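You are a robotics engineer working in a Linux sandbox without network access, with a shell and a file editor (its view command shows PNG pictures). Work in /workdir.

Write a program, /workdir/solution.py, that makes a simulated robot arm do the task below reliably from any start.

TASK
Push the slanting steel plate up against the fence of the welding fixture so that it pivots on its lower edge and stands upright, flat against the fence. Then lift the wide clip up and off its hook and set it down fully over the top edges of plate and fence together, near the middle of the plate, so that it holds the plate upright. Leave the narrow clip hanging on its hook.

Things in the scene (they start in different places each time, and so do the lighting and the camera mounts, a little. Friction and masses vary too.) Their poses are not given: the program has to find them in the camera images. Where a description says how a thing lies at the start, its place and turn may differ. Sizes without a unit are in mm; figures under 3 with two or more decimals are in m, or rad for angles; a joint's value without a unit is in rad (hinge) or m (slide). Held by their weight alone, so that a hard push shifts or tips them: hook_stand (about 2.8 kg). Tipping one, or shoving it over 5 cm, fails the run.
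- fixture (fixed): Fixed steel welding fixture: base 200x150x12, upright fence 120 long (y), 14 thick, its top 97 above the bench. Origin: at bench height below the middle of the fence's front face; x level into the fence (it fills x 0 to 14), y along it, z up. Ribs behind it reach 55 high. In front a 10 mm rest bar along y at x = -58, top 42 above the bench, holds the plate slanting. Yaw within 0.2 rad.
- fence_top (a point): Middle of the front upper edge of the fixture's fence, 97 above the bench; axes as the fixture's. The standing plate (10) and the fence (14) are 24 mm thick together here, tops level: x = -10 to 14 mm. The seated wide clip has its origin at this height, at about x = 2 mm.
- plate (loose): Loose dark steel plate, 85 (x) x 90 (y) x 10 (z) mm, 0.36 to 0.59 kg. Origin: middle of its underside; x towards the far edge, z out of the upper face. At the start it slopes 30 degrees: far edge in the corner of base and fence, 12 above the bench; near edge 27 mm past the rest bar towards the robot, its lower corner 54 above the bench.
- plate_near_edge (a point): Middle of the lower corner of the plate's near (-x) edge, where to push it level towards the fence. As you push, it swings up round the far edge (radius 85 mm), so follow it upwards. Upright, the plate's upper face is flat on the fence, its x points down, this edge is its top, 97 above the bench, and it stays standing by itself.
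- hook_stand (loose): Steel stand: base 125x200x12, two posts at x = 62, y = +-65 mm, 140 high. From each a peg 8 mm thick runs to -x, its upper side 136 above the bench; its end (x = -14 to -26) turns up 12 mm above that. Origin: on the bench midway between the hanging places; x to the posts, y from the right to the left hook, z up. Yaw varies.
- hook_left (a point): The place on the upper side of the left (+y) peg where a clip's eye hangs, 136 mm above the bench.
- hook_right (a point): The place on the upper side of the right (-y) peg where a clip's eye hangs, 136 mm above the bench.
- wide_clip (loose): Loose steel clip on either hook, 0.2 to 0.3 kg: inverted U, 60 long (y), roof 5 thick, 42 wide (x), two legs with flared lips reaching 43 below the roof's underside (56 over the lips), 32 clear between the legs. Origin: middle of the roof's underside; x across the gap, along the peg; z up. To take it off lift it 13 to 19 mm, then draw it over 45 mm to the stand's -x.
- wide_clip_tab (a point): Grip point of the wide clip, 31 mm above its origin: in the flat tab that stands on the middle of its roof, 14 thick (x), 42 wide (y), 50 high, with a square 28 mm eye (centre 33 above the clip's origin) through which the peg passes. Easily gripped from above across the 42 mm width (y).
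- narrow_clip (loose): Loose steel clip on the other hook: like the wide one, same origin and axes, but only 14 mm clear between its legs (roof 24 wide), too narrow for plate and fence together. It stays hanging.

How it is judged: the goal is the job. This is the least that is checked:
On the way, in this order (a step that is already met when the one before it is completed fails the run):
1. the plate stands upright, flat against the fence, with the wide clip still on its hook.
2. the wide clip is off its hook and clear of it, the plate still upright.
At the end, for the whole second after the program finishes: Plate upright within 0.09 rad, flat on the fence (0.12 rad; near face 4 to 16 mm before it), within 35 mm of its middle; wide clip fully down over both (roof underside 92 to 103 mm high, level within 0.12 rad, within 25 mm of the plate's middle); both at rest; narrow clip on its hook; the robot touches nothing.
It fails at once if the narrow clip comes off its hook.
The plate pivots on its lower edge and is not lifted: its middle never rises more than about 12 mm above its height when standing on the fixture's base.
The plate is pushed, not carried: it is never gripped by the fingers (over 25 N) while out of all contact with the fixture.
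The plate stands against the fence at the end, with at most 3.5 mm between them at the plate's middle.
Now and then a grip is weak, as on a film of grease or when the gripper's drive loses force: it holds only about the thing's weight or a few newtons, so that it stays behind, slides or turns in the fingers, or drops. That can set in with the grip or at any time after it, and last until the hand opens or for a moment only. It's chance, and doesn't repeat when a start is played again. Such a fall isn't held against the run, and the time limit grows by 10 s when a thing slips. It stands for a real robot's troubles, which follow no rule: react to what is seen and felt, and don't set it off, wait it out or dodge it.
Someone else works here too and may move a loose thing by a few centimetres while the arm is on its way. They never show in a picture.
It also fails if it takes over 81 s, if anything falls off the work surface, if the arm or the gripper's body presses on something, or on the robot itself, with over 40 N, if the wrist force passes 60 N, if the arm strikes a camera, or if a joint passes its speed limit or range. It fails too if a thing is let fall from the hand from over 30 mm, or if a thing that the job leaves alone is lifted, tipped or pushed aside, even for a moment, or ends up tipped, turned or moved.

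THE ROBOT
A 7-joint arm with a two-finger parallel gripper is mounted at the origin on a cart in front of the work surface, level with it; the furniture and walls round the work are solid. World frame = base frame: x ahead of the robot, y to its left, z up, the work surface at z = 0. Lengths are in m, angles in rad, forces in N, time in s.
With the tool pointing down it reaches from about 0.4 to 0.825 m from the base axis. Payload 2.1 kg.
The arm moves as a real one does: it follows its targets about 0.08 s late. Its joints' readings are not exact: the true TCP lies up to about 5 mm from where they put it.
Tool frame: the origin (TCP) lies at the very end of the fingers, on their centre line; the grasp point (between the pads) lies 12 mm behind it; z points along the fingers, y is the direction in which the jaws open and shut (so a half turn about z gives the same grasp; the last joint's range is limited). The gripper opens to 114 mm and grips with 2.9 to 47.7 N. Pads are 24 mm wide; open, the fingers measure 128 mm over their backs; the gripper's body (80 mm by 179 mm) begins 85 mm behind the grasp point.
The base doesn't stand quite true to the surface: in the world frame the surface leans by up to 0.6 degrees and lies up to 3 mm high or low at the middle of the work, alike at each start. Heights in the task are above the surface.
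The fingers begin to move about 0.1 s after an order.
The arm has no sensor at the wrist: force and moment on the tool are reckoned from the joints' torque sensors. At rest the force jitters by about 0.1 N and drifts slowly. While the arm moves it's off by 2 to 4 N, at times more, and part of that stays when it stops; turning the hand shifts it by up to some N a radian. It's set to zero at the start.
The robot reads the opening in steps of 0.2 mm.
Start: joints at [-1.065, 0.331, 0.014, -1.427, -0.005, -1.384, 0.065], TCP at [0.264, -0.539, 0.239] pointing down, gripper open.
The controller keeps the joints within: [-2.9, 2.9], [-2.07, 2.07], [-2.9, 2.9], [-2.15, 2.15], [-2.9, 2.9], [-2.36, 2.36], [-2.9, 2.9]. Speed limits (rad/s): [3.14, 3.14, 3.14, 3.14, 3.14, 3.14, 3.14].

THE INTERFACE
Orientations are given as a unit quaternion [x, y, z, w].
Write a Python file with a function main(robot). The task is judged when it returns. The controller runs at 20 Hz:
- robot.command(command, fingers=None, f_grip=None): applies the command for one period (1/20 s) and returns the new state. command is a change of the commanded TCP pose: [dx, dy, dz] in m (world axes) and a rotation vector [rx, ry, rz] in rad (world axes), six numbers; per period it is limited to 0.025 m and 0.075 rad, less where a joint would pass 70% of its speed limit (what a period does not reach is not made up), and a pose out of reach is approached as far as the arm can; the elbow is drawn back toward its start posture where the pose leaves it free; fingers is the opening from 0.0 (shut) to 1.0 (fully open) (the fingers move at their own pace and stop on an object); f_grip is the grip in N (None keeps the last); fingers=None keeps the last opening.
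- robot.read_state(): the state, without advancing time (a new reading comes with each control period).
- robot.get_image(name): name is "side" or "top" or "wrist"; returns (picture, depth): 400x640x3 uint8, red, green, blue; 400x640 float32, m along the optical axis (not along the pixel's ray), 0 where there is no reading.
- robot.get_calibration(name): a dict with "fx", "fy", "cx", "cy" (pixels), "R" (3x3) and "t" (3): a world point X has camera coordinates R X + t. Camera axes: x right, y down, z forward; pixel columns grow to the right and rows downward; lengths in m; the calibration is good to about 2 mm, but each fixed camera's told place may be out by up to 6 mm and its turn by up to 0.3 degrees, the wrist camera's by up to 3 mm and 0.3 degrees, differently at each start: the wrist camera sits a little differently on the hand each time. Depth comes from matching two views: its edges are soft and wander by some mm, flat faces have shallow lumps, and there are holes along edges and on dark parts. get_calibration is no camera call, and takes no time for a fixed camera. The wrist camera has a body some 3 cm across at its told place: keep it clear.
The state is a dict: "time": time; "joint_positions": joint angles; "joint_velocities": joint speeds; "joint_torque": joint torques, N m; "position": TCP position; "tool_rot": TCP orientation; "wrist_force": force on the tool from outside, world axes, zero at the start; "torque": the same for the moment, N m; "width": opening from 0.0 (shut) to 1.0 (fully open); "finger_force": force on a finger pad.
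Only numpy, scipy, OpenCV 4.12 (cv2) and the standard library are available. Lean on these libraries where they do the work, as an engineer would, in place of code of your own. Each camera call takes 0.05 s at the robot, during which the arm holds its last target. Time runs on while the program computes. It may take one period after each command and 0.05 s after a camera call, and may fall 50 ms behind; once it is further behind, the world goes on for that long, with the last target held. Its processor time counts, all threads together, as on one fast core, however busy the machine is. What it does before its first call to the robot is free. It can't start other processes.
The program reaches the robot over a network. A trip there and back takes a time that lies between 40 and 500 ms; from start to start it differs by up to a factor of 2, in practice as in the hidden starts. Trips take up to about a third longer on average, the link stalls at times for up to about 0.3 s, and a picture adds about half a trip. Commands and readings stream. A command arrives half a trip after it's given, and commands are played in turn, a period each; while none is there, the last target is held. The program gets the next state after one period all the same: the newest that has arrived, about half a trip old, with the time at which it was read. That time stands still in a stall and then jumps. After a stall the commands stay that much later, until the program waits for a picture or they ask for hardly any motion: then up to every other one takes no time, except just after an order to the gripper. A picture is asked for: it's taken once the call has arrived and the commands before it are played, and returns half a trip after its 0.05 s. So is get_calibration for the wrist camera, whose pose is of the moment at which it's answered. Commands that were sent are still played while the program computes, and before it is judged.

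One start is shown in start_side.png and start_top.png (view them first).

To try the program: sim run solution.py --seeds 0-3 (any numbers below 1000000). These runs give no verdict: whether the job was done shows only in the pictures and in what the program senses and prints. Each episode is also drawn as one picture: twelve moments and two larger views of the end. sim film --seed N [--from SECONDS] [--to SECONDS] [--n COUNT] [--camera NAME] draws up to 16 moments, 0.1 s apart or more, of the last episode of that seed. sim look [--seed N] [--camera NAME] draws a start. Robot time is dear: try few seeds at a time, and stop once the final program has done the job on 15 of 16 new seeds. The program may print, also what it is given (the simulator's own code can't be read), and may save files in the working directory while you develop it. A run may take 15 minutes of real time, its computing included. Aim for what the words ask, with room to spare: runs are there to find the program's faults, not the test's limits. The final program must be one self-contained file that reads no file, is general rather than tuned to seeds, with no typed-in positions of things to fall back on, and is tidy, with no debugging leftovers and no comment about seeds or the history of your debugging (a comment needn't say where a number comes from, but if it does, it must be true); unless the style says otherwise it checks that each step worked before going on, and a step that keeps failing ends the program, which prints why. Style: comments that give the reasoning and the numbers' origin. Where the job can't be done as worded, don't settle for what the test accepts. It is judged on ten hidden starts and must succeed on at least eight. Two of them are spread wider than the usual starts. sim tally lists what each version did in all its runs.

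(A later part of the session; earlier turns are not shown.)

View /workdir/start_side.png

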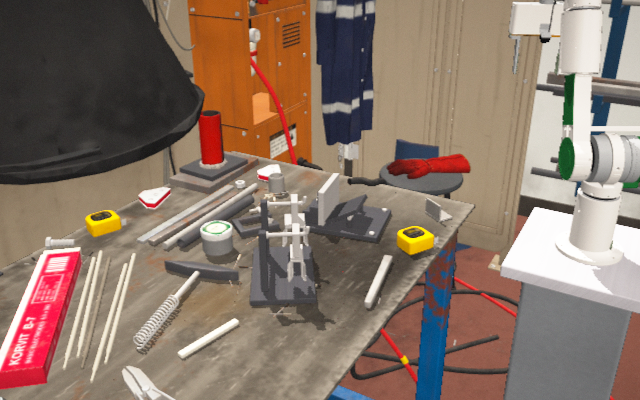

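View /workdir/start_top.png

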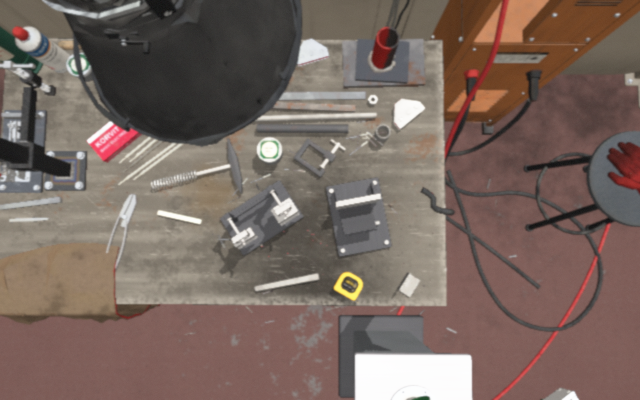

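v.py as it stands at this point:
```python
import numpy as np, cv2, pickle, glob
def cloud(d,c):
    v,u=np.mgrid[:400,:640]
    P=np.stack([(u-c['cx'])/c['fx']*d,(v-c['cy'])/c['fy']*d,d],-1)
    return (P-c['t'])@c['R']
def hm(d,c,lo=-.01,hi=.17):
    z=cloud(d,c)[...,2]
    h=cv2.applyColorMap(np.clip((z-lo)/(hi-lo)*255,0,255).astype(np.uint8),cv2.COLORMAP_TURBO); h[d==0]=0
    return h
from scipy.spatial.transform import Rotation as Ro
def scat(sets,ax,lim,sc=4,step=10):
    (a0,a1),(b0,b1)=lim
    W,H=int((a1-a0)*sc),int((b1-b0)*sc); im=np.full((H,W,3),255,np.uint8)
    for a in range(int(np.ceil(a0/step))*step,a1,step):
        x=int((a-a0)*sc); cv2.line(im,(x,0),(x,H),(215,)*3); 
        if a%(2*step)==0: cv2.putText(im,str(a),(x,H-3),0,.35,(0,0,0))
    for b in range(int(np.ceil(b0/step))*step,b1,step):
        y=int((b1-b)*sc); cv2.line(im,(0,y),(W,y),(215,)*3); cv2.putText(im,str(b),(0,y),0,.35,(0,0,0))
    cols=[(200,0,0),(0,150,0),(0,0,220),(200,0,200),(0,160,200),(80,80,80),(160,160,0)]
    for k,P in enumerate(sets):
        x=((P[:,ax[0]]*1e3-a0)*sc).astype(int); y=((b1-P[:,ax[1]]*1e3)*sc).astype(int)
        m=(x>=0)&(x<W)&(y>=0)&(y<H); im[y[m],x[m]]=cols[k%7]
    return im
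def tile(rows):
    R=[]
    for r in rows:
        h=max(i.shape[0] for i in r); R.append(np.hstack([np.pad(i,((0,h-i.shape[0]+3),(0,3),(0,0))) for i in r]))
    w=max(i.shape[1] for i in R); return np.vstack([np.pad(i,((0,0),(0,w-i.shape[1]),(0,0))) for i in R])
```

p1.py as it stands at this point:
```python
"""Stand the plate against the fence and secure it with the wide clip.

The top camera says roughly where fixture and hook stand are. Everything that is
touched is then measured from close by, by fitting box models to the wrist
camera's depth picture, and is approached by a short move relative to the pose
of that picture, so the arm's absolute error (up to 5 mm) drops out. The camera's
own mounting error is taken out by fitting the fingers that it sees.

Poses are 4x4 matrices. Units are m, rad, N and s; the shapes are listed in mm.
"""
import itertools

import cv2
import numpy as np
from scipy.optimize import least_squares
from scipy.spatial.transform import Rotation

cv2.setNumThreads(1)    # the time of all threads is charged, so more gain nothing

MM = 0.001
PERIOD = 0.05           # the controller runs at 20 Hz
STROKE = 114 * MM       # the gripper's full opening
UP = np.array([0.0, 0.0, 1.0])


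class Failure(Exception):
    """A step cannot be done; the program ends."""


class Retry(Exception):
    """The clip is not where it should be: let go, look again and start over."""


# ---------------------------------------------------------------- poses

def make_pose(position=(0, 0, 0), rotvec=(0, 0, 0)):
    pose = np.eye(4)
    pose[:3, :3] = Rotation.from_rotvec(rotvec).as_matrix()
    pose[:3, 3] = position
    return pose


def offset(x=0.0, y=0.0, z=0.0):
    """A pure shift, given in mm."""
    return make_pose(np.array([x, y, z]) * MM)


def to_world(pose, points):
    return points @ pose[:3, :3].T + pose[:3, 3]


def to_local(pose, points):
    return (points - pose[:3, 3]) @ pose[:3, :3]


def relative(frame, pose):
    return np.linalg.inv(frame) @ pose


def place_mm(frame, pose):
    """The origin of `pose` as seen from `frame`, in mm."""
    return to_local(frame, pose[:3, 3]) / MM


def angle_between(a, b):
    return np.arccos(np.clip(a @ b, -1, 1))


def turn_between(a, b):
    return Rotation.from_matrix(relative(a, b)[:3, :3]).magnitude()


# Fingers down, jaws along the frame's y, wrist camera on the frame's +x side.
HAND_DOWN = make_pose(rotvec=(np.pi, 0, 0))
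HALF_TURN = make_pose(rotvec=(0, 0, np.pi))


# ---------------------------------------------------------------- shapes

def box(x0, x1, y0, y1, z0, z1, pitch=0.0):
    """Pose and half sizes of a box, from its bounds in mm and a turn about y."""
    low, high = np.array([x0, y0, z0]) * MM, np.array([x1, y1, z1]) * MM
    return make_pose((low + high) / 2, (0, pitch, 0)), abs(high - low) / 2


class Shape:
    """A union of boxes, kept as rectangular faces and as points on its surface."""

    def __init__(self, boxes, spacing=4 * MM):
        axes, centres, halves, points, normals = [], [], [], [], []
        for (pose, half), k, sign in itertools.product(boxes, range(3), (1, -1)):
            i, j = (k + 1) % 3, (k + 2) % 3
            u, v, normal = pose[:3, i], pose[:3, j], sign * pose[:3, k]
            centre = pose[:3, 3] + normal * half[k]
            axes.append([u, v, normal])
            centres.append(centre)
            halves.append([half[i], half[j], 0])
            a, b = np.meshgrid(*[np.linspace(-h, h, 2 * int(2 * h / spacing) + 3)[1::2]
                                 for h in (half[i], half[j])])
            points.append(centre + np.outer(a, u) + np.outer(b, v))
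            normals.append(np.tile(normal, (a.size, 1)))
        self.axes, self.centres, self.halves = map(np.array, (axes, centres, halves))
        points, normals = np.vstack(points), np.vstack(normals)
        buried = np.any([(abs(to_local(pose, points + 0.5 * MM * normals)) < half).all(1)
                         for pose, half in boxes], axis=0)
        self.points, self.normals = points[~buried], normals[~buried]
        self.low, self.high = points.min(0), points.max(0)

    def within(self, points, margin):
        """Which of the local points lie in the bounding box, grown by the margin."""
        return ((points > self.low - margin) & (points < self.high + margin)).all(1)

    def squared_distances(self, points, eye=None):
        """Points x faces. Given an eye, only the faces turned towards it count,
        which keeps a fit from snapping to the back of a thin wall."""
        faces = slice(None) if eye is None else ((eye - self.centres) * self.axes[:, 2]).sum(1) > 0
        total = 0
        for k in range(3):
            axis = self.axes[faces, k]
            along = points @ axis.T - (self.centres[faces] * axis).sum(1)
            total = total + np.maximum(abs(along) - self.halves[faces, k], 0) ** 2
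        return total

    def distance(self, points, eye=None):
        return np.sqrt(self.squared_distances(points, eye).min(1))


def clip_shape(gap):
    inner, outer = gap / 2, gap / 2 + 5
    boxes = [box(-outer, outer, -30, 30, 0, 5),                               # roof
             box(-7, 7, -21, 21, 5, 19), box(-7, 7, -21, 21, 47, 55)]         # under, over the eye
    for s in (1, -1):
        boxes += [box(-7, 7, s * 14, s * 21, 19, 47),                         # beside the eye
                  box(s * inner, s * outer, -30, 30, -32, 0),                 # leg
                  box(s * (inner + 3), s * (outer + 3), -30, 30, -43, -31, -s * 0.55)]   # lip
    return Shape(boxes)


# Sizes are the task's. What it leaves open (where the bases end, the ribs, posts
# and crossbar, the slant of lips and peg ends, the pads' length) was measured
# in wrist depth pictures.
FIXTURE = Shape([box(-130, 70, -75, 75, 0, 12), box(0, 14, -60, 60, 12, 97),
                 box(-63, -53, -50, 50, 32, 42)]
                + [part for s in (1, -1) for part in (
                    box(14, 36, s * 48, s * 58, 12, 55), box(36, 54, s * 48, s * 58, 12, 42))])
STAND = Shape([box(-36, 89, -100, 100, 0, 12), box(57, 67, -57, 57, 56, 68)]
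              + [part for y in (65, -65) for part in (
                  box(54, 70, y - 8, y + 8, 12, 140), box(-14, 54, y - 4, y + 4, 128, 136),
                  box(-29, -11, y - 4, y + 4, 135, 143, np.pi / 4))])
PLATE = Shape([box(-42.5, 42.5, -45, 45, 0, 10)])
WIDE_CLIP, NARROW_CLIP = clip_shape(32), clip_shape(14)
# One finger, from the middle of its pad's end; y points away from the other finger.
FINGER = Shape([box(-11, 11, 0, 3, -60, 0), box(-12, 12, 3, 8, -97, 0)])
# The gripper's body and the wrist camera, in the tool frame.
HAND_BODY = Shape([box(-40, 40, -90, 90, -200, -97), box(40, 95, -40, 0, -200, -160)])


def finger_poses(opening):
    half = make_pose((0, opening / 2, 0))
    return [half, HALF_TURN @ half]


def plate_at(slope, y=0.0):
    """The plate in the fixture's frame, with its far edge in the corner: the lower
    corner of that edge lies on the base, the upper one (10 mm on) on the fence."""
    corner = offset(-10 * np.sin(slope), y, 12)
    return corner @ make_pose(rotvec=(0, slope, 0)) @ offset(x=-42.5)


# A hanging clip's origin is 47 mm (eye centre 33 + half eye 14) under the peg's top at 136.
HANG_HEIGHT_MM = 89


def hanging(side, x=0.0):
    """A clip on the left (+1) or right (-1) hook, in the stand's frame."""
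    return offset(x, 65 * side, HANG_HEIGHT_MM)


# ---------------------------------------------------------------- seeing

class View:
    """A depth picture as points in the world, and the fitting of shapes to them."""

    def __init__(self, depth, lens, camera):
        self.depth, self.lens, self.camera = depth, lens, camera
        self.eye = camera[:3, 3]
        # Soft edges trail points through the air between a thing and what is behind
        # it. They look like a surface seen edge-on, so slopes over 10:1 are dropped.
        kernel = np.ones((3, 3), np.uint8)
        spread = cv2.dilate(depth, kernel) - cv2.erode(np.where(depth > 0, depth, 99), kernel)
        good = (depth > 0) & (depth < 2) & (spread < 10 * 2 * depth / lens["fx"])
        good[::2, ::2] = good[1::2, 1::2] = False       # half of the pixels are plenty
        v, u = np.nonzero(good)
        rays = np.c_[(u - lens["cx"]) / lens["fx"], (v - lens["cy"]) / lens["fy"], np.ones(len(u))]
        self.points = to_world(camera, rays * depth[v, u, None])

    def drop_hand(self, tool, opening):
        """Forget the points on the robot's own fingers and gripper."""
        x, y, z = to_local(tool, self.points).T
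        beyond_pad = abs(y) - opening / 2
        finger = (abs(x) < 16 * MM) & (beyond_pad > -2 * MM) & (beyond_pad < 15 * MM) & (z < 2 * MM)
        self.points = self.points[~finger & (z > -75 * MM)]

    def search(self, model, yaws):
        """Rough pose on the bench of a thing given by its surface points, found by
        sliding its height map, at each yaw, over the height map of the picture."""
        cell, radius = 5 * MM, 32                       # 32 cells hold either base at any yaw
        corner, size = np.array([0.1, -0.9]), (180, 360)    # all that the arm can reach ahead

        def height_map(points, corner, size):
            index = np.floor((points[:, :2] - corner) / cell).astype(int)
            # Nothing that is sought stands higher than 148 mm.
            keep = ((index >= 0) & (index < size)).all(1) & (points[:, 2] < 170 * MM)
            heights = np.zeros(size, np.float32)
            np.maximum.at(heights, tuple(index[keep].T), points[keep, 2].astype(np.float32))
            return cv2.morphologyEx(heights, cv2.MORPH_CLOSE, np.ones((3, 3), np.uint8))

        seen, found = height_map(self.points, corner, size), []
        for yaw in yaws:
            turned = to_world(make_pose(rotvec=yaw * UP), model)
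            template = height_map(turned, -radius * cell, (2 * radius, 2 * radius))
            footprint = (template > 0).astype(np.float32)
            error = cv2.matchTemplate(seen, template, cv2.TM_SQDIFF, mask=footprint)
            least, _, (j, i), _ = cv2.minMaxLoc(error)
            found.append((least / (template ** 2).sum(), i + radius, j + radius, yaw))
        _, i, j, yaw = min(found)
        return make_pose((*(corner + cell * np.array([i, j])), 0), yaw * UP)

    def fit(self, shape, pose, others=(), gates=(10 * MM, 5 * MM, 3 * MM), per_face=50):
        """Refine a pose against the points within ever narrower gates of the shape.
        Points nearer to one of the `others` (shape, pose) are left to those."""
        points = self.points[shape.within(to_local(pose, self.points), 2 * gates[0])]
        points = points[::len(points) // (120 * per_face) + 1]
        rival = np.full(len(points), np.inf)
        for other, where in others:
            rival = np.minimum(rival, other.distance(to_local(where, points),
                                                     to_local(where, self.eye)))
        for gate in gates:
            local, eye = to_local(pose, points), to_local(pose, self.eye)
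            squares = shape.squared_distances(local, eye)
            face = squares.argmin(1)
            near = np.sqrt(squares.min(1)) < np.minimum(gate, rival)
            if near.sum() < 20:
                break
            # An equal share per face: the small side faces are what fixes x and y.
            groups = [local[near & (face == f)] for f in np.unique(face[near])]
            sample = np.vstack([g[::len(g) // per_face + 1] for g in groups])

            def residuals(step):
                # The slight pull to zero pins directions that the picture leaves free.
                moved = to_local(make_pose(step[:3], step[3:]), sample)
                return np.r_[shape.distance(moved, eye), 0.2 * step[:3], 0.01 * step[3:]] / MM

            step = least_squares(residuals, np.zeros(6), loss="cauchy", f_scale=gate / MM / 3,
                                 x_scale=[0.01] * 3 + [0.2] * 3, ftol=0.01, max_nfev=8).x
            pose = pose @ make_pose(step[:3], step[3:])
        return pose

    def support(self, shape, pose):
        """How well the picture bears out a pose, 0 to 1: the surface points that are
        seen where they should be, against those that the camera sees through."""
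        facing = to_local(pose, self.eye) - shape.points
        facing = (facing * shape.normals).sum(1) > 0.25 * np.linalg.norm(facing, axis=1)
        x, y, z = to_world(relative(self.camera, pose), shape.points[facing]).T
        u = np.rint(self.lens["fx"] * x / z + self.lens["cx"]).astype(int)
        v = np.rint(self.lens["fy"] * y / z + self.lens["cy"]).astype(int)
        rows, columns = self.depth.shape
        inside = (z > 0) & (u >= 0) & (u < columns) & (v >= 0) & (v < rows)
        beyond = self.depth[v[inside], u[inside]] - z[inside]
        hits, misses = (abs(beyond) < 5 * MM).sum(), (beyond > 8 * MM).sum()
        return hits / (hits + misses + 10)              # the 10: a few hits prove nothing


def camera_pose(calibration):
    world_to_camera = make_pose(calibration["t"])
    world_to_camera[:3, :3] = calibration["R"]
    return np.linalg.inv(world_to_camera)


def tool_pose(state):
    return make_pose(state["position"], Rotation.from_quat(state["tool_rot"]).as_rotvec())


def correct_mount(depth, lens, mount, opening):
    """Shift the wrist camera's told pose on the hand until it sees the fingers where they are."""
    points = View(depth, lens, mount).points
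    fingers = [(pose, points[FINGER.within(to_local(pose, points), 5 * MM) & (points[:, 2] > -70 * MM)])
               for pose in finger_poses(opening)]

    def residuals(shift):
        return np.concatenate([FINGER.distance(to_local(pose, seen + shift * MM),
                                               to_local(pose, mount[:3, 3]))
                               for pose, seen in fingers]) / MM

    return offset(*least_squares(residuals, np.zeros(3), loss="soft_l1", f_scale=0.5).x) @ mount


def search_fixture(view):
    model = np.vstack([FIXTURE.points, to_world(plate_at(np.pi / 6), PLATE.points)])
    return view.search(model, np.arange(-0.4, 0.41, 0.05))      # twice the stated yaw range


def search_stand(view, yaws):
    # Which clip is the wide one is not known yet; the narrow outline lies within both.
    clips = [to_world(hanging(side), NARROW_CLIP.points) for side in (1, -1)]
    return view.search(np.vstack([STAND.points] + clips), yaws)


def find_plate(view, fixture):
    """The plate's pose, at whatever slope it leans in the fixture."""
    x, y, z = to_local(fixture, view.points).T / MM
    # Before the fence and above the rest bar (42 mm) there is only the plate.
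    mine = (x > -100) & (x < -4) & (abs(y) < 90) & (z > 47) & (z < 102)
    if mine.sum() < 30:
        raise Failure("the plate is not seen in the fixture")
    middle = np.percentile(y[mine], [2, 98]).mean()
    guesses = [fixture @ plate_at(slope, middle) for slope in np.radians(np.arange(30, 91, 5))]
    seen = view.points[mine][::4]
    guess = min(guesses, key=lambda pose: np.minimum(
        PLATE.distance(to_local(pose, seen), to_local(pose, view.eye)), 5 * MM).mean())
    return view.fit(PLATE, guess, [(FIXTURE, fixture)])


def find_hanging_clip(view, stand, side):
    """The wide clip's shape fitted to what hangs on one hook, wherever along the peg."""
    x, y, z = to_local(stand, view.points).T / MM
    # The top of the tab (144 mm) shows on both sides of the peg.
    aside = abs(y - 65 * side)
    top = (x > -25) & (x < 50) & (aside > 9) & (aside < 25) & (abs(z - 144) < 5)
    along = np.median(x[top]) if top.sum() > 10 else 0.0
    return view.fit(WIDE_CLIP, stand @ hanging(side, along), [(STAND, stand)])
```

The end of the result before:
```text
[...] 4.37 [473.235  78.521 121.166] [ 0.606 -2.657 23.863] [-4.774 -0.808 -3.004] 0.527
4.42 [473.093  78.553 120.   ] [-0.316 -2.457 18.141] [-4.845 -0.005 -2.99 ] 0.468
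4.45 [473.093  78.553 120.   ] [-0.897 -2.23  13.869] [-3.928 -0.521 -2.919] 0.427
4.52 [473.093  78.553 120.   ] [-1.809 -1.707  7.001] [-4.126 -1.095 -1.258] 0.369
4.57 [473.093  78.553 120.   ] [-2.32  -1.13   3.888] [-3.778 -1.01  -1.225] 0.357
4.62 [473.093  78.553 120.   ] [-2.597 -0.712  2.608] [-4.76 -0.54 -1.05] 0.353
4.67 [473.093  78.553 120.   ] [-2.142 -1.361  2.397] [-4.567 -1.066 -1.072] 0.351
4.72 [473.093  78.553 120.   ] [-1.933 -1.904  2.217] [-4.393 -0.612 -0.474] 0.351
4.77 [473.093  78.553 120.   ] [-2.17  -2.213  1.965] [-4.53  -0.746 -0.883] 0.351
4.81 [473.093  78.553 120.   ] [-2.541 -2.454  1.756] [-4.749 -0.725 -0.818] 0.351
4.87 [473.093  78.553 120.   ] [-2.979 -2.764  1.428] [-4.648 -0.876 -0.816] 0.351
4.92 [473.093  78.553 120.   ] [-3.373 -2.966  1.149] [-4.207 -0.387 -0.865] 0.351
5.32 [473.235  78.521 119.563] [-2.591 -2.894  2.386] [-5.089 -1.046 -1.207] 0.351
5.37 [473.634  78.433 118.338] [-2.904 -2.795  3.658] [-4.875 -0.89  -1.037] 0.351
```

```bash
cd /workdir; sed -i 's/ftol=0.01, max_nfev=8/ftol=1e-3, max_nfev=15/' p1.py
cat > p2.py <<'E'

def find_wide_side(view, stand):
    """The hook (+1 left, -1 right) with the 42 mm roof, the other being 24 mm; else None."""
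    x, y, z = to_local(stand, view.points).T / MM
    widths = {}
    for side in (1, -1):
        # The roof's top is 94 mm high. The strip along the peg is left out for the post's sake.
        aside = abs(y - 65 * side)
        roof = x[(abs(z - 94) < 2.5) & (aside > 13) & (aside < 30) & (x > -45) & (x < 70)]
        widths[side] = np.ptp(np.percentile(roof, [3, 97])) if len(roof) > 20 else 0.0
    side = max(widths, key=widths.get)
    return side if widths[side] > max(32, widths[-side] + 6) else None


def plate_slope(fixture, plate):
    return angle_between(fixture[:3, 2], plate[:3, 2])


def plate_stands(fixture, plate):
    """Upright and on the fence, with room to spare on the allowed 0.09 rad and 3.5 mm."""
    gap = -place_mm(fixture, plate @ offset(z=10))[0]
    return abs(plate_slope(fixture, plate) - np.pi / 2) < 0.06 and gap < 2.5


def clip_is_seated(fixture, plate, clip):
    """Fully down over plate and fence, again with room to spare on what is asked."""
    x, y, z = place_mm(fixture, clip)
    return (abs(x - 2) < 7 and abs(y - place_mm(fixture, plate)[1]) < 22 and abs(z - 97) < 3.5
            and angle_between(fixture[:3, 2], clip[:3, 2]) < 0.09)


# ---------------------------------------------------------------- moving

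class Arm:
    """Smooth moves of the tool, and pictures tied to its pose."""

    def __init__(self, robot):
        self.robot = robot
        self.lens = robot.get_calibration("wrist")
        _, depth = robot.get_image("wrist")
        self.state = robot.read_state()
        self.pose = tool_pose(self.state)       # where the commands sent so far lead
        told = relative(self.pose, camera_pose(self.lens))
        self.mount = correct_mount(depth, self.lens, told, self.opening)
        self.forces = [self.state["wrist_force"]]

    @property
    def opening(self):
        return self.state["width"] * STROKE

    @property
    def force(self):
        """The force on the tool over the last three periods: single readings jump in motion."""
        return np.mean(self.forces[-3:], axis=0)

    def step(self, pose, **gripper):
        turn = Rotation.from_matrix(pose[:3, :3] @ self.pose[:3, :3].T).as_rotvec()
        self.state = self.robot.command(np.r_[pose[:3, 3] - self.pose[:3, 3], turn], **gripper)
        self.pose = pose
        self.forces.append(self.state["wrist_force"])

    def hold(self, periods):
        for _ in range(periods):
            self.step(self.pose)

    def settle(self):
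        """Wait until the readings show the arm at rest after all that was sent. The wrist
        calibration is answered only once the commands are played, however slow the link."""
        self.hold(3)
        self.robot.get_calibration("wrist")
        self.hold(3)

    def move(self, *poses, speed=0.25, stop=None):
        """Go through the poses. Returns False if `stop()` ended the move early."""
        start = Rotation.from_matrix(self.pose[:3, :3])
        knots = np.array([np.r_[p[:3, 3], (Rotation.from_matrix(p[:3, :3]) * start.inv()).as_rotvec()]
                          for p in (self.pose, *poses)])
        legs = np.diff(knots, axis=0)
        # 0.8 rad/s is about half of the turn that the controller allows.
        times = np.r_[0, np.cumsum(np.maximum(np.linalg.norm(legs[:, :3], axis=1) / speed,
                                              np.linalg.norm(legs[:, 3:], axis=1) / 0.8))]
        ticks = np.arange(0, times[-1] + 1.001 * PERIOD, PERIOD)
        # Smoothing the steps gives ramps and rounds corners; faster moves get longer
        # ramps, which keeps the acceleration near 1 m/s^2 or less.
        window = np.hanning(5 + int(30 * speed))[1:-1]
        path = np.array([k[0] + np.cumsum(np.convolve(np.diff(np.interp(ticks, times, k)),
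                                                      window / window.sum())) for k in knots.T]).T
        for point in path:
            self.step(make_pose(point[:3], (Rotation.from_rotvec(point[3:]) * start).as_rotvec()))
            if stop and stop():
                return False
        return True

    def resistance(self, direction):
        """A function giving the force that has built up against a direction from now on.
        The reading's offset depends on how the arm got here, so only changes count."""
        zero = self.force
        return lambda: (zero - self.force) @ direction

    def set_fingers(self, opening, grip=None):
        self.step(self.pose, fingers=opening / STROKE, f_grip=grip)

    def wait_for_fingers(self):
        self.settle()
        before = self.state
        for _ in range(40):
            self.hold(1)
            if self.state["time"] > before["time"] + 1.5 * PERIOD:      # not a stalled reading
                if abs(self.state["width"] - before["width"]) * STROKE < 0.5 * MM:
                    return
                before = self.state

    def look(self):
        """A wrist picture. Moves from here on count from the pose read with it."""
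        self.hold(5)                            # three times the arm's lag of 0.08 s
        _, depth = self.robot.get_image("wrist")
        self.state = self.robot.read_state()
        self.pose = tool_pose(self.state)
        self.forces += [self.state["wrist_force"]] * 3
        view = View(depth, self.lens, self.pose @ self.mount)
        view.drop_hand(self.pose, self.opening)
        return view

    def look_from_top(self):
        _, depth = self.robot.get_image("top")
        calibration = self.robot.get_calibration("top")
        return View(depth, calibration, camera_pose(calibration))


def within_reach(pose):
    """Raise a pose of the downward tool that is too near the base for the elbow's range.
    From joint readings: the wrist must stay 0.426 m from the shoulder (0.435 is used),
    and is 0.06 m higher above the shoulder than the TCP is above the bench."""
    raised = pose.copy()
    lowest = np.sqrt(max(0.435 ** 2 - pose[:2, 3] @ pose[:2, 3], 0)) - 0.06
    raised[2, 3] = max(pose[2, 3], lowest)
    return raised


def hand_at(frame, x, y, z):
    """The tool pointing down at a place (mm) in a thing's frame, square to that thing."""
    return within_reach(frame @ offset(x, y, z) @ HAND_DOWN)


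E
cat > p3.py <<'E'
# ---------------------------------------------------------------- the job

TRAVEL_MM = 190         # fingertips 4 cm over the highest thing in the way, the pegs' ends
GRIP_N = 40             # firm: the clip weighs 3 N at most
TAB_OPENING = 70 * MM   # 14 mm to spare on either side of the 42 mm tab
# The fingertips end 6 mm over the roof, so the pads cover nearly all of the tab.
GRASP = offset(z=11) @ HAND_DOWN
LIFT_MM = 16            # the middle of the 13 to 19 mm that free the clip
# Drawn this far, even the lips (28 mm) are clear of the pegs' ends (-28 mm).
DRAWN_MM = -66


class Job:
    def __init__(self, robot):
        self.arm = Arm(robot)
        view = self.arm.look_from_top()
        self.fixture = search_fixture(view)
        self.stand = search_stand(view, np.arange(-1.5, 1.51, 0.075))
        self.plate = self.fixture @ plate_at(np.pi / 6)
        self.side = None        # the wide clip's hook
        self.clip = None        # where the wide clip was last known to be
        self.in_hand = None     # its pose in the tool frame while it is held

    def say(self, text):
        print(f"{self.arm.state['time']:5.1f} s  {text}")

    def run(self):
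        self.raise_plate()
        self.choose_clip()
        for _ in range(5):
            try:
                self.take_off_hook()
                self.carry()
                self.seat()
                self.say("done: the plate stands against the fence under the wide clip")
                return
            except Retry as trouble:
                self.say(trouble)
                raise Failure("x")
        raise Failure("the wide clip could not be set in five tries")

    def rise(self):
        """The pose straight above the hand at travel height."""
        return offset(z=max(TRAVEL_MM - self.arm.pose[2, 3] / MM, 0)) @ self.arm.pose

    def measure_fixture(self, view, others=(), gates=(6 * MM, 3 * MM)):
        self.fixture = view.fit(FIXTURE, self.fixture, [(PLATE, self.plate), *others], gates)
        if view.support(FIXTURE, self.fixture) < 0.75:      # a good fit gives 0.9 or more
            raise Failure("the fixture is not seen where it was expected")

    def measure_stand(self, view, afresh=False):
        """Follow the stand, which someone may have moved, and search for it if it is lost."""
        def refine(guess):
            return view.fit(STAND, guess, [(WIDE_CLIP, guess @ hanging(s)) for s in (1, -1)])

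        fits = [] if afresh else [refine(self.stand)]
        if afresh or view.support(STAND, fits[0]) < 0.87:
            yaw = np.arctan2(self.stand[1, 0], self.stand[0, 0])
            fits.append(refine(search_stand(view, yaw + np.arange(-0.45, 0.46, 0.075))))
        self.stand = max(fits, key=lambda pose: view.support(STAND, pose))
        if view.support(STAND, self.stand) < 0.7:
            raise Failure("the hook stand is not seen where it was expected")

    # ---- the plate

    def raise_plate(self):
        # Two fingers 30 mm apart push the edge without turning it.
        self.arm.set_fingers(30 * MM)
        # From here the camera, 77 mm ahead of the fingers, sees the fence's front face too.
        self.arm.move(hand_at(self.fixture, -125, 0, TRAVEL_MM), speed=0.3)
        for pushes in itertools.count():
            view = self.arm.look()
            self.measure_fixture(view, gates=(20 * MM, 10 * MM, 5 * MM, 3 * MM))
            self.plate = find_plate(view, self.fixture)
            if plate_stands(self.fixture, self.plate):
                self.say("the plate stands against the fence")
                return
            if pushes == 3:
                raise Failure("the plate does not stand after three pushes")
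            self.push_plate()

    def push_path(self):
        """Tool poses that keep the fingers' front sides on the plate's near corner."""
        # Nearly upright but off the fence, the plate still needs a run-up.
        first = min(plate_slope(self.fixture, self.plate), np.radians(75))
        corner_x, y, _ = place_mm(self.fixture, self.plate @ offset(x=-42.5))
        slopes = np.linspace(first, np.radians(88), 16)     # 88 degrees: 3 mm short of upright
        x, _, z = np.array([(plate_at(s) @ offset(x=-42.5))[:3, 3] / MM for s in slopes]).T
        # Fingers that rose less than the corner would jam the plate into its pivot by
        # friction. So they rise a little more: they reach 17 mm below it at first, then 9.
        z -= np.interp(slopes, np.radians([30, 55]), [17, 9])
        run_up = 6 + max(x[0] - corner_x, 0)                # more if the plate has slid back
        x, z = np.r_[x[0] - run_up - 10, x[0] - 4, x], np.r_[z[0] - 6, z[0] - 6, z]
        return [hand_at(self.fixture, a - 12, y, b) for a, b in zip(x, z)]  # 12: half a pad

    def push_plate(self):
        arm, forward = self.arm, self.fixture[:3, 0]
        # A second look, with the fingertips still above the edge, is more exact, and
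        # shows whether the plate was moved meanwhile.
        x, y, _ = place_mm(self.fixture, self.push_path()[0])
        arm.move(hand_at(self.fixture, min(x, -112), y, 110))
        view = arm.look()
        self.measure_fixture(view)
        self.plate = find_plate(view, self.fixture)
        start, *arc = self.push_path()
        arm.move(offset(z=30) @ start, start, speed=0.12)
        arm.settle()
        # Raising the plate takes about 5 N; 20 N means that it is jammed.
        resistance = arm.resistance(forward)
        if arm.move(*arc, speed=0.04, stop=lambda: resistance() > 20):
            # From 83 degrees on the plate falls to the fence by itself. It is pressed home
            # in small steps, each felt before the next, as the readings come late.
            arm.settle()
            resistance = arm.resistance(forward)
            for step in (2.5, 1, 1, 1):
                arm.move(offset(*step * forward) @ arm.pose, speed=0.02)
                arm.settle()
                if resistance() > 5:
                    break
            self.plate = self.fixture @ plate_at(np.pi / 2, y)
        arm.move(offset(*-25 * forward) @ arm.pose, hand_at(self.fixture, -125, 0, TRAVEL_MM - 20),
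                 speed=0.2)

    # ---- the clip

    def choose_clip(self):
        for _ in range(3):
            # This puts the camera (77 mm ahead, 21 mm to the left) between the two clips.
            self.arm.move(self.rise(), hand_at(self.stand, -55, -21, TRAVEL_MM + 20))
            view = self.arm.look()
            self.measure_stand(view, afresh=True)
            self.side = find_wide_side(view, self.stand)
            if self.side:
                self.clip = find_hanging_clip(view, self.stand, self.side)
                self.say(f"the wide clip hangs on the {'left' if self.side > 0 else 'right'} hook")
                return
        raise Failure("the wide clip cannot be told from the narrow one")

    def check_grip(self):
        """The fingers close further only if the 42 mm tab has left them."""
        if self.arm.opening < 36 * MM:
            raise Retry("the clip is not in the fingers")
        self.clip = tool_pose(self.arm.state) @ self.in_hand

    def guard(self, direction, limit):
        """A stop condition for moves with the clip: it is lost, or it meets something."""
        resistance = self.arm.resistance(direction)

        def stop():
            self.check_grip()
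            return resistance() > limit
        return stop

    def look_at_held_clip(self):
        """See how the clip sits in the fingers: it may have slid along them or turned."""
        view = self.arm.look()
        self.check_grip()
        others = [(STAND, self.stand), (FIXTURE, self.fixture), (PLATE, self.plate)]
        guesses = [self.clip @ offset(z=31 - slid) @ make_pose(rotvec=(0, turn, 0)) @ offset(z=-31)
                   for slid in range(0, 41, 4) for turn in (0, -0.2, 0.2)]
        guess = max(guesses, key=lambda pose: view.support(WIDE_CLIP, pose))
        clip = view.fit(WIDE_CLIP, guess, others)
        if view.support(WIDE_CLIP, clip) < 0.6:
            raise Retry("the clip is not seen in the fingers")
        slid = np.linalg.norm(place_mm(self.clip, clip))
        if slid > 3:
            self.say(f"the clip has shifted {slid:.0f} mm in the fingers")
        self.clip, self.in_hand = clip, relative(self.arm.pose, clip)
        return view

    def holding_at(self, clip):
        """The tool pose that brings the held clip to a pose."""
        return clip @ np.linalg.inv(self.in_hand)

    def grip_tab(self):
        self.arm.set_fingers(0, GRIP_N)
        self.arm.wait_for_fingers()
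        self.in_hand = np.linalg.inv(GRASP)
        self.check_grip()

    def reach_hanging_clip(self):
        """Bring the open fingers round the tab. They go down only once a picture from
        straight above finds the clip where the last one did."""
        arm = self.arm
        arm.set_fingers(TAB_OPENING)
        for _ in range(5):
            x, y, z = place_mm(self.stand, self.clip @ GRASP)
            arm.move(hand_at(self.stand, x, y, 165))        # 17 mm over the peg's end
            before, view = self.clip, arm.look()
            self.measure_stand(view)
            self.clip = find_hanging_clip(view, self.stand, self.side)
            if view.support(WIDE_CLIP, self.clip) < 0.7:
                raise Retry("the wide clip is not on its hook")
            if np.linalg.norm(place_mm(before, self.clip)) > 8:
                self.say("the clip has been moved")
                continue
            grasp = hand_at(self.stand, *place_mm(self.stand, self.clip @ GRASP))
            resistance = arm.resistance(-UP)
            if arm.move(offset(z=55) @ grasp, grasp, speed=0.07, stop=lambda: resistance() > 12):
                return
            arm.move(self.rise())
        raise Failure("the fingers could not be brought round the clip's tab")

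    def take_off_hook(self):
        arm = self.arm
        self.reach_hanging_clip()
        hung = self.clip
        self.grip_tab()
        arm.move(offset(z=LIFT_MM) @ arm.pose, speed=0.04, stop=self.guard(UP, 12))
        self.look_at_held_clip()
        lifted = place_mm(hung, self.clip)[2]
        if abs(lifted - LIFT_MM) > 2.5:
            raise Retry(f"the clip rose {lifted:.0f} mm instead of {LIFT_MM}")
        # About 13 N at the peg would tip the stand, so the eye passes the peg's end slowly.
        outward, along = -self.stand[:3, 0], place_mm(self.stand, self.clip)[0]
        start, stop = arm.pose, self.guard(outward, 8)
        if not (arm.move(offset(*(along + 36) * outward) @ start, speed=0.025, stop=stop)
                and arm.move(offset(*(along + 48) * outward) @ start, speed=0.06, stop=stop)):
            arm.move(start, speed=0.06)
            raise Retry("the clip caught on its hook")
        self.look_at_held_clip()
        if place_mm(self.stand, self.clip)[0] > -38:
            raise Retry("the clip stayed behind on its hook")
        self.say("the wide clip is off its hook")

    def over_fence(self, height):
        """The tool pose with the clip `height` mm above its seat."""
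        # The ribs begin 48 mm from the middle and just reach the lips of the 60 mm clip.
        y = np.clip(place_mm(self.fixture, self.plate)[1], -14, 14)
        return self.holding_at(self.fixture @ offset(2, y, 97 + height))

    def carry(self):
        """Take the clip round the front of the stand, low down, and then over the fence."""
        x, y, z = place_mm(self.stand, self.clip)
        way = np.sign(place_mm(self.stand, self.fixture)[1])
        route = [self.holding_at(self.stand @ offset(DRAWN_MM, b, z)) for b in (y, 150 * way)]
        # The lips arrive 45 mm over the fence: clear of it however far the tab has slid.
        above = self.over_fence(43 + 45)
        route += [offset(*-70 * self.fixture[:3, 0]) @ above, above]
        self.arm.move(*map(within_reach, route), speed=0.2, stop=self.check_grip)

    def seat(self):
        arm = self.arm
        for height in (43 + 8, None):
            view = self.look_at_held_clip()
            self.measure_fixture(view, [(WIDE_CLIP, self.clip)])
            if height:
                arm.move(self.over_fence(height), speed=0.1, stop=self.check_grip)
        stop = self.guard(-UP, 10)
        if arm.move(self.over_fence(43 + 3), self.over_fence(2), speed=0.035, stop=stop):
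            arm.settle()
            resistance = arm.resistance(-UP)
            for step in (1.5, 1, 1):
                arm.move(offset(z=-step) @ arm.pose, speed=0.02)
                arm.settle()
                if resistance() > 2:
                    break
        view = self.look_at_held_clip()
        self.measure_fixture(view, [(WIDE_CLIP, self.clip)])
        if not clip_is_seated(self.fixture, self.plate, self.clip):
            raise Retry("the clip did not go down over plate and fence")
        arm.set_fingers(TAB_OPENING)
        arm.wait_for_fingers()
        arm.move(self.rise(), speed=0.15)
        view = arm.look()
        self.measure_fixture(view, [(WIDE_CLIP, self.clip)])
        self.clip = view.fit(WIDE_CLIP, self.clip, [(FIXTURE, self.fixture), (PLATE, self.plate)])
        if not clip_is_seated(self.fixture, self.plate, self.clip):
            raise Retry("the clip did not stay seated")


def main(robot):
    try:
        Job(robot).run()
    except Failure as reason:
        print(f"stopped: {reason}")
E
cat > dev.py <<'E'

# ---- development harness
import pickle as _pk, time as _tm, traceback as _tb
class _Rec:
    def __init__(s,r): s.r=r; s.log=[]; s.im=[]; s.job=None; s.notes=[]; s.n=0
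    def __getattr__(s,k): return getattr(s.r,k)
    def command(s,c,**k):
        k=_hook(s,k)
        st=s.r.command(c,**k); s.log.append((np.array(c),k,st)); return st
    def get_image(s,n):
        s.snap()
        o=s.r.get_image(n); s.im.append((n,o[0],o[1],s.r.read_state(),len(s.log), s.job.arm.pose.copy() if hasattr(s.job,'arm') else None)); return o
    def snap(s): s.notes.append({k:getattr(s.job,k,None) for k in ('fixture','stand','plate','clip','in_hand','side')})
def _hook(s,k): return k
def main(robot):
    r=_Rec(robot); j=Job.__new__(Job); r.job=j
    try:
        j.__init__(r); j.run()
    except Failure as e: print('stopped:',e)
    except Exception: print(_tb.format_exc())
    r.snap()
    if j.clip is not None: print('clip',place_mm(j.fixture,j.clip).round(1),'tilt %.3f'%angle_between(j.fixture[:3,2],j.clip[:3,2]),'plate',place_mm(j.fixture,j.plate).round(1),'slope %.3f'%plate_slope(j.fixture,j.plate))
    n='d/r_%d.pkl'%(_tm.time()*1000%1e8); print(n)
    _pk.dump(dict(log=r.log,im=r.im,notes=r.notes,lens=j.arm.lens,mount=j.arm.mount,top=robot.get_calibration('top')),open(n,'wb'))
E
cat > mk.sh <<'E'
cat p1.py p2.py p3.py > solution.py; cat solution.py dev.py > test.py
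E
sh mk.sh; sim run test.py --seeds 0-2
```

```text
seed 0: ran (36.39 s, 1.02 s of it while the program computed)
  peaks (forces smoothed over 0.04 s; joint_speed as a share of its limit): {'wrist_N': 6.92, 'joint_speed': 0.2}
  printed:
     13.8 s  the plate stands against the fence
     16.2 s  the wide clip hangs on the right hook
     23.3 s  the wide clip is off its hook
     34.9 s  done: the plate stands against the fence under the wide clip
    clip [ 1.9 11.9 97.3] tilt 0.009 plate [-10.1  11.4  54. ] slope 1.576
    d/r_17225336.pkl
seed 1: ran (34.88 s, 0.76 s of it while the program computed)
  peaks (forces smoothed over 0.04 s; joint_speed as a share of its limit): {'wrist_N': 7.77, 'joint_speed': 0.23}
  printed:
     13.8 s  the plate stands against the fence
     15.8 s  the wide clip hangs on the left hook
     22.6 s  the wide clip is off its hook
     33.4 s  done: the plate stands against the fence under the wide clip
    clip [ 1.7 -4.6 96.7] tilt 0.001 plate [-9.4 -4.6 53.8] slope 1.583
    d/r_17225299.pkl
seed 2: ran (35.05 s, 1.04 s of it while the program computed)
  peaks (forces smoothed over 0.04 s; joint_speed as a share of its limit): {'wrist_N': 9.62, 'joint_speed': 0.17}
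  printed:
     14.4 s  the plate stands against the fence
     16.4 s  the wide clip hangs on the right hook
     23.5 s  the wide clip is off its hook
     33.6 s  done: the plate stands against the fence under the wide clip
    clip [ 1.6  7.2 97. ] tilt 0.006 plate [-9.2  7.2 54.3] slope 1.576
    d/r_17226859.pkl
seed 0 drawn, picture: /workdir/pics/film_11_0.png
seed 1 drawn, picture: /workdir/pics/film_11_1.png
seed 2 drawn, picture: /workdir/pics/film_11_2.png
3 run
```

View /workdir/pics/film_11_1.png

```bash
cd /workdir; cat > show.py <<'E'
import sys,pickle
from solution import *
from v import tile
np.set_printoptions(precision=1,suppress=True,linewidth=200)
o=pickle.load(open('d/r_%s.pkl'%sys.argv[1],'rb')); L=o['lens']; T=[]
k0=int(sys.argv[2]) if len(sys.argv)>2 else 0
for k,(n,im,d,s,i,cp) in enumerate(o['im']):
    im=im[...,::-1].copy(); N=o['notes'][k+1]
    L,cam=(o['top'],camera_pose(o['top'])) if n=='top' else (o['lens'],tool_pose(s)@o['mount'])
    if N['clip'] is not None and n!='side':
        x,y,z=to_world(relative(cam,N['clip']),WIDE_CLIP.points[::3]).T
        for u,v in zip(L['fx']*x/z+L['cx'],L['fy']*y/z+L['cy']): cv2.circle(im,(int(u),int(v)),0,(0,0,255))
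    cv2.putText(im,'%d t=%.1f'%(k,s['time']),(5,390),0,.7,(0,255,255),2); T.append(cv2.resize(im,(480,300),interpolation=cv2.INTER_AREA))
    if cp is not None: print(k,round(s['time'],1),'anchor',(s['position']-cp[:3,3])*1e3,'w %.1f ff %.1f'%(s['width']*114,s['finger_force']),None if N['in_hand'] is None else (N['in_hand'][:3,3]*1e3,np.degrees(Rotation.from_matrix((GRASP@N['in_hand'])[:3,:3]).as_rotvec())),'fix',N['fixture'][:3,3]*1e3,'st',N['stand'][:3,3]*1e3)
T=T[k0:k0+16]
t=np.array([s['time'] for c,k,s in o['log']]);F=np.array([np.r_[s['wrist_force'],s['finger_force']/4,s['width']*11.4,s['position'][2]*50] for c,k,s in o['log']])
g=np.full((400,1920,3),255,np.uint8);sx=1900/t[-1]
for f in range(-15,16,5): cv2.line(g,(0,200-f*12),(1920,200-f*12),(210,)*3)
for a in range(0,int(t[-1])+1,2): cv2.line(g,(int(a*sx),0),(int(a*sx),400),(210,)*3);cv2.putText(g,str(a),(int(a*sx),395),0,.4,0)
for f,c in zip(F.T,[(0,0,255),(0,170,0),(255,0,0),(200,0,200),(0,170,220),(0,0,0)]): cv2.polylines(g,[np.c_[t*sx,200-f*12].astype(np.int32)],False,c)
cv2.imwrite('t.png',tile([T[i:i+4] for i in range(0,len(T),4)]+[[g]]))
if len(sys.argv)>4:
    p=np.zeros(3)
    for c,k,s in o['log']:
        p+=c[:3]
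        if float(sys.argv[3])<s['time']<float(sys.argv[4]): print('%.2f'%s['time'],c[:3]*1e3,s['position']*1e3,s['wrist_force'],'%.1f %.1f'%(s['width']*114,s['finger_force']),k)
E
python3 show.py 17225299
```

View /workdir/t.png

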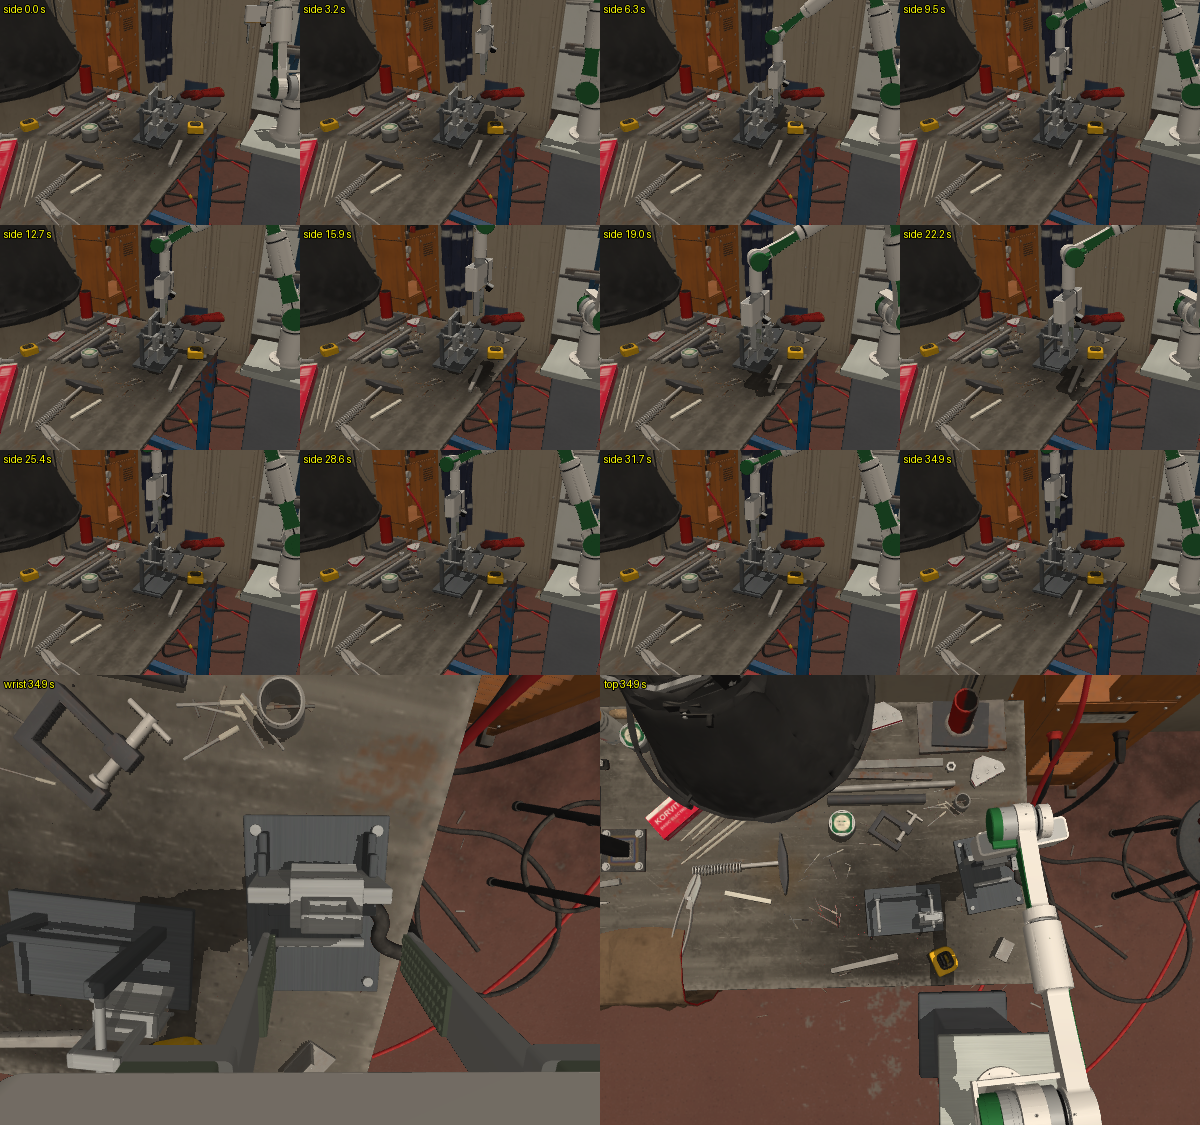

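```text
1 0.5 anchor [-0. -0.  0.] w 113.9 ff 0.0 None fix [605.  30.   0.] st [450. 250.   0.]
2 3.8 anchor [-2.1 -3.7  2.1] w 29.9 ff 0.0 None fix [603.9  24.7  -2.7] st [450. 250.   0.]
3 5.1 anchor [-1.   1.  -0.8] w 29.9 ff 0.0 None fix [603.9  25.7  -3.4] st [450. 250.   0.]
4 13.8 anchor [ 2.6 -0.1  0.7] w 29.9 ff 0.0 None fix [603.9  25.5  -2.6] st [450. 250.   0.]
5 15.8 anchor [-1.4 -0.3  0.3] w 29.9 ff 0.0 None fix [603.9  25.5  -2.6] st [451.8 241.6  -1.4]
6 17.3 anchor [0.2 0.4 0.1] w 69.9 ff 0.0 (array([ 0., -0., 11.]), array([0., 0., 0.])) fix [603.9  25.5  -2.6] st [449.9 241.   -0.6]
7 20.1 anchor [-0.3 -0.2 -0.3] w 41.9 ff 40.0 (array([ 1.3, -0.1, 10.7]), array([ 0.2, -0.7, -0.3])) fix [603.9  25.5  -2.6] st [449.9 241.   -0.6]
8 22.6 anchor [-0.4 -0.2  0.3] w 41.9 ff 40.0 (array([ 1.4,  0.1, 10.6]), array([-0.5, -0.7, -0.3])) fix [603.9  25.5  -2.6] st [449.9 241.   -0.6]
9 25.9 anchor [ 0.2  1.8 -0.7] w 41.9 ff 40.0 (array([ 1.3, -0.4, 10.7]), array([ 0.6, -0.7, -0.3])) fix [605.2  25.2  -2.3] st [449.9 241.   -0.6]
10 27.1 anchor [ 0.2 -1.5 -0.7] w 41.9 ff 40.0 (array([ 1.3, -0.1, 10.8]), array([ 0.1, -0.6, -0.4])) fix [604.9  24.5  -2.3] st [449.9 241.   -0.6]
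11 31.4 anchor [0.  0.  1.5] w 41.9 ff 40.0 (array([ 1.3, -0.3, 10.7]), array([ 0.1, -0.5, -0.4])) fix [605.2  24.5  -2.2] st [449.9 241.   -0.6]
12 33.4 anchor [-0.   0.1 -0.3] w 69.9 ff 0.0 (array([ 1.3, -0.3, 10.7]), array([ 0.1, -0.5, -0.4])) fix [604.8  24.   -1.9] st [449.9 241.   -0.6]
```

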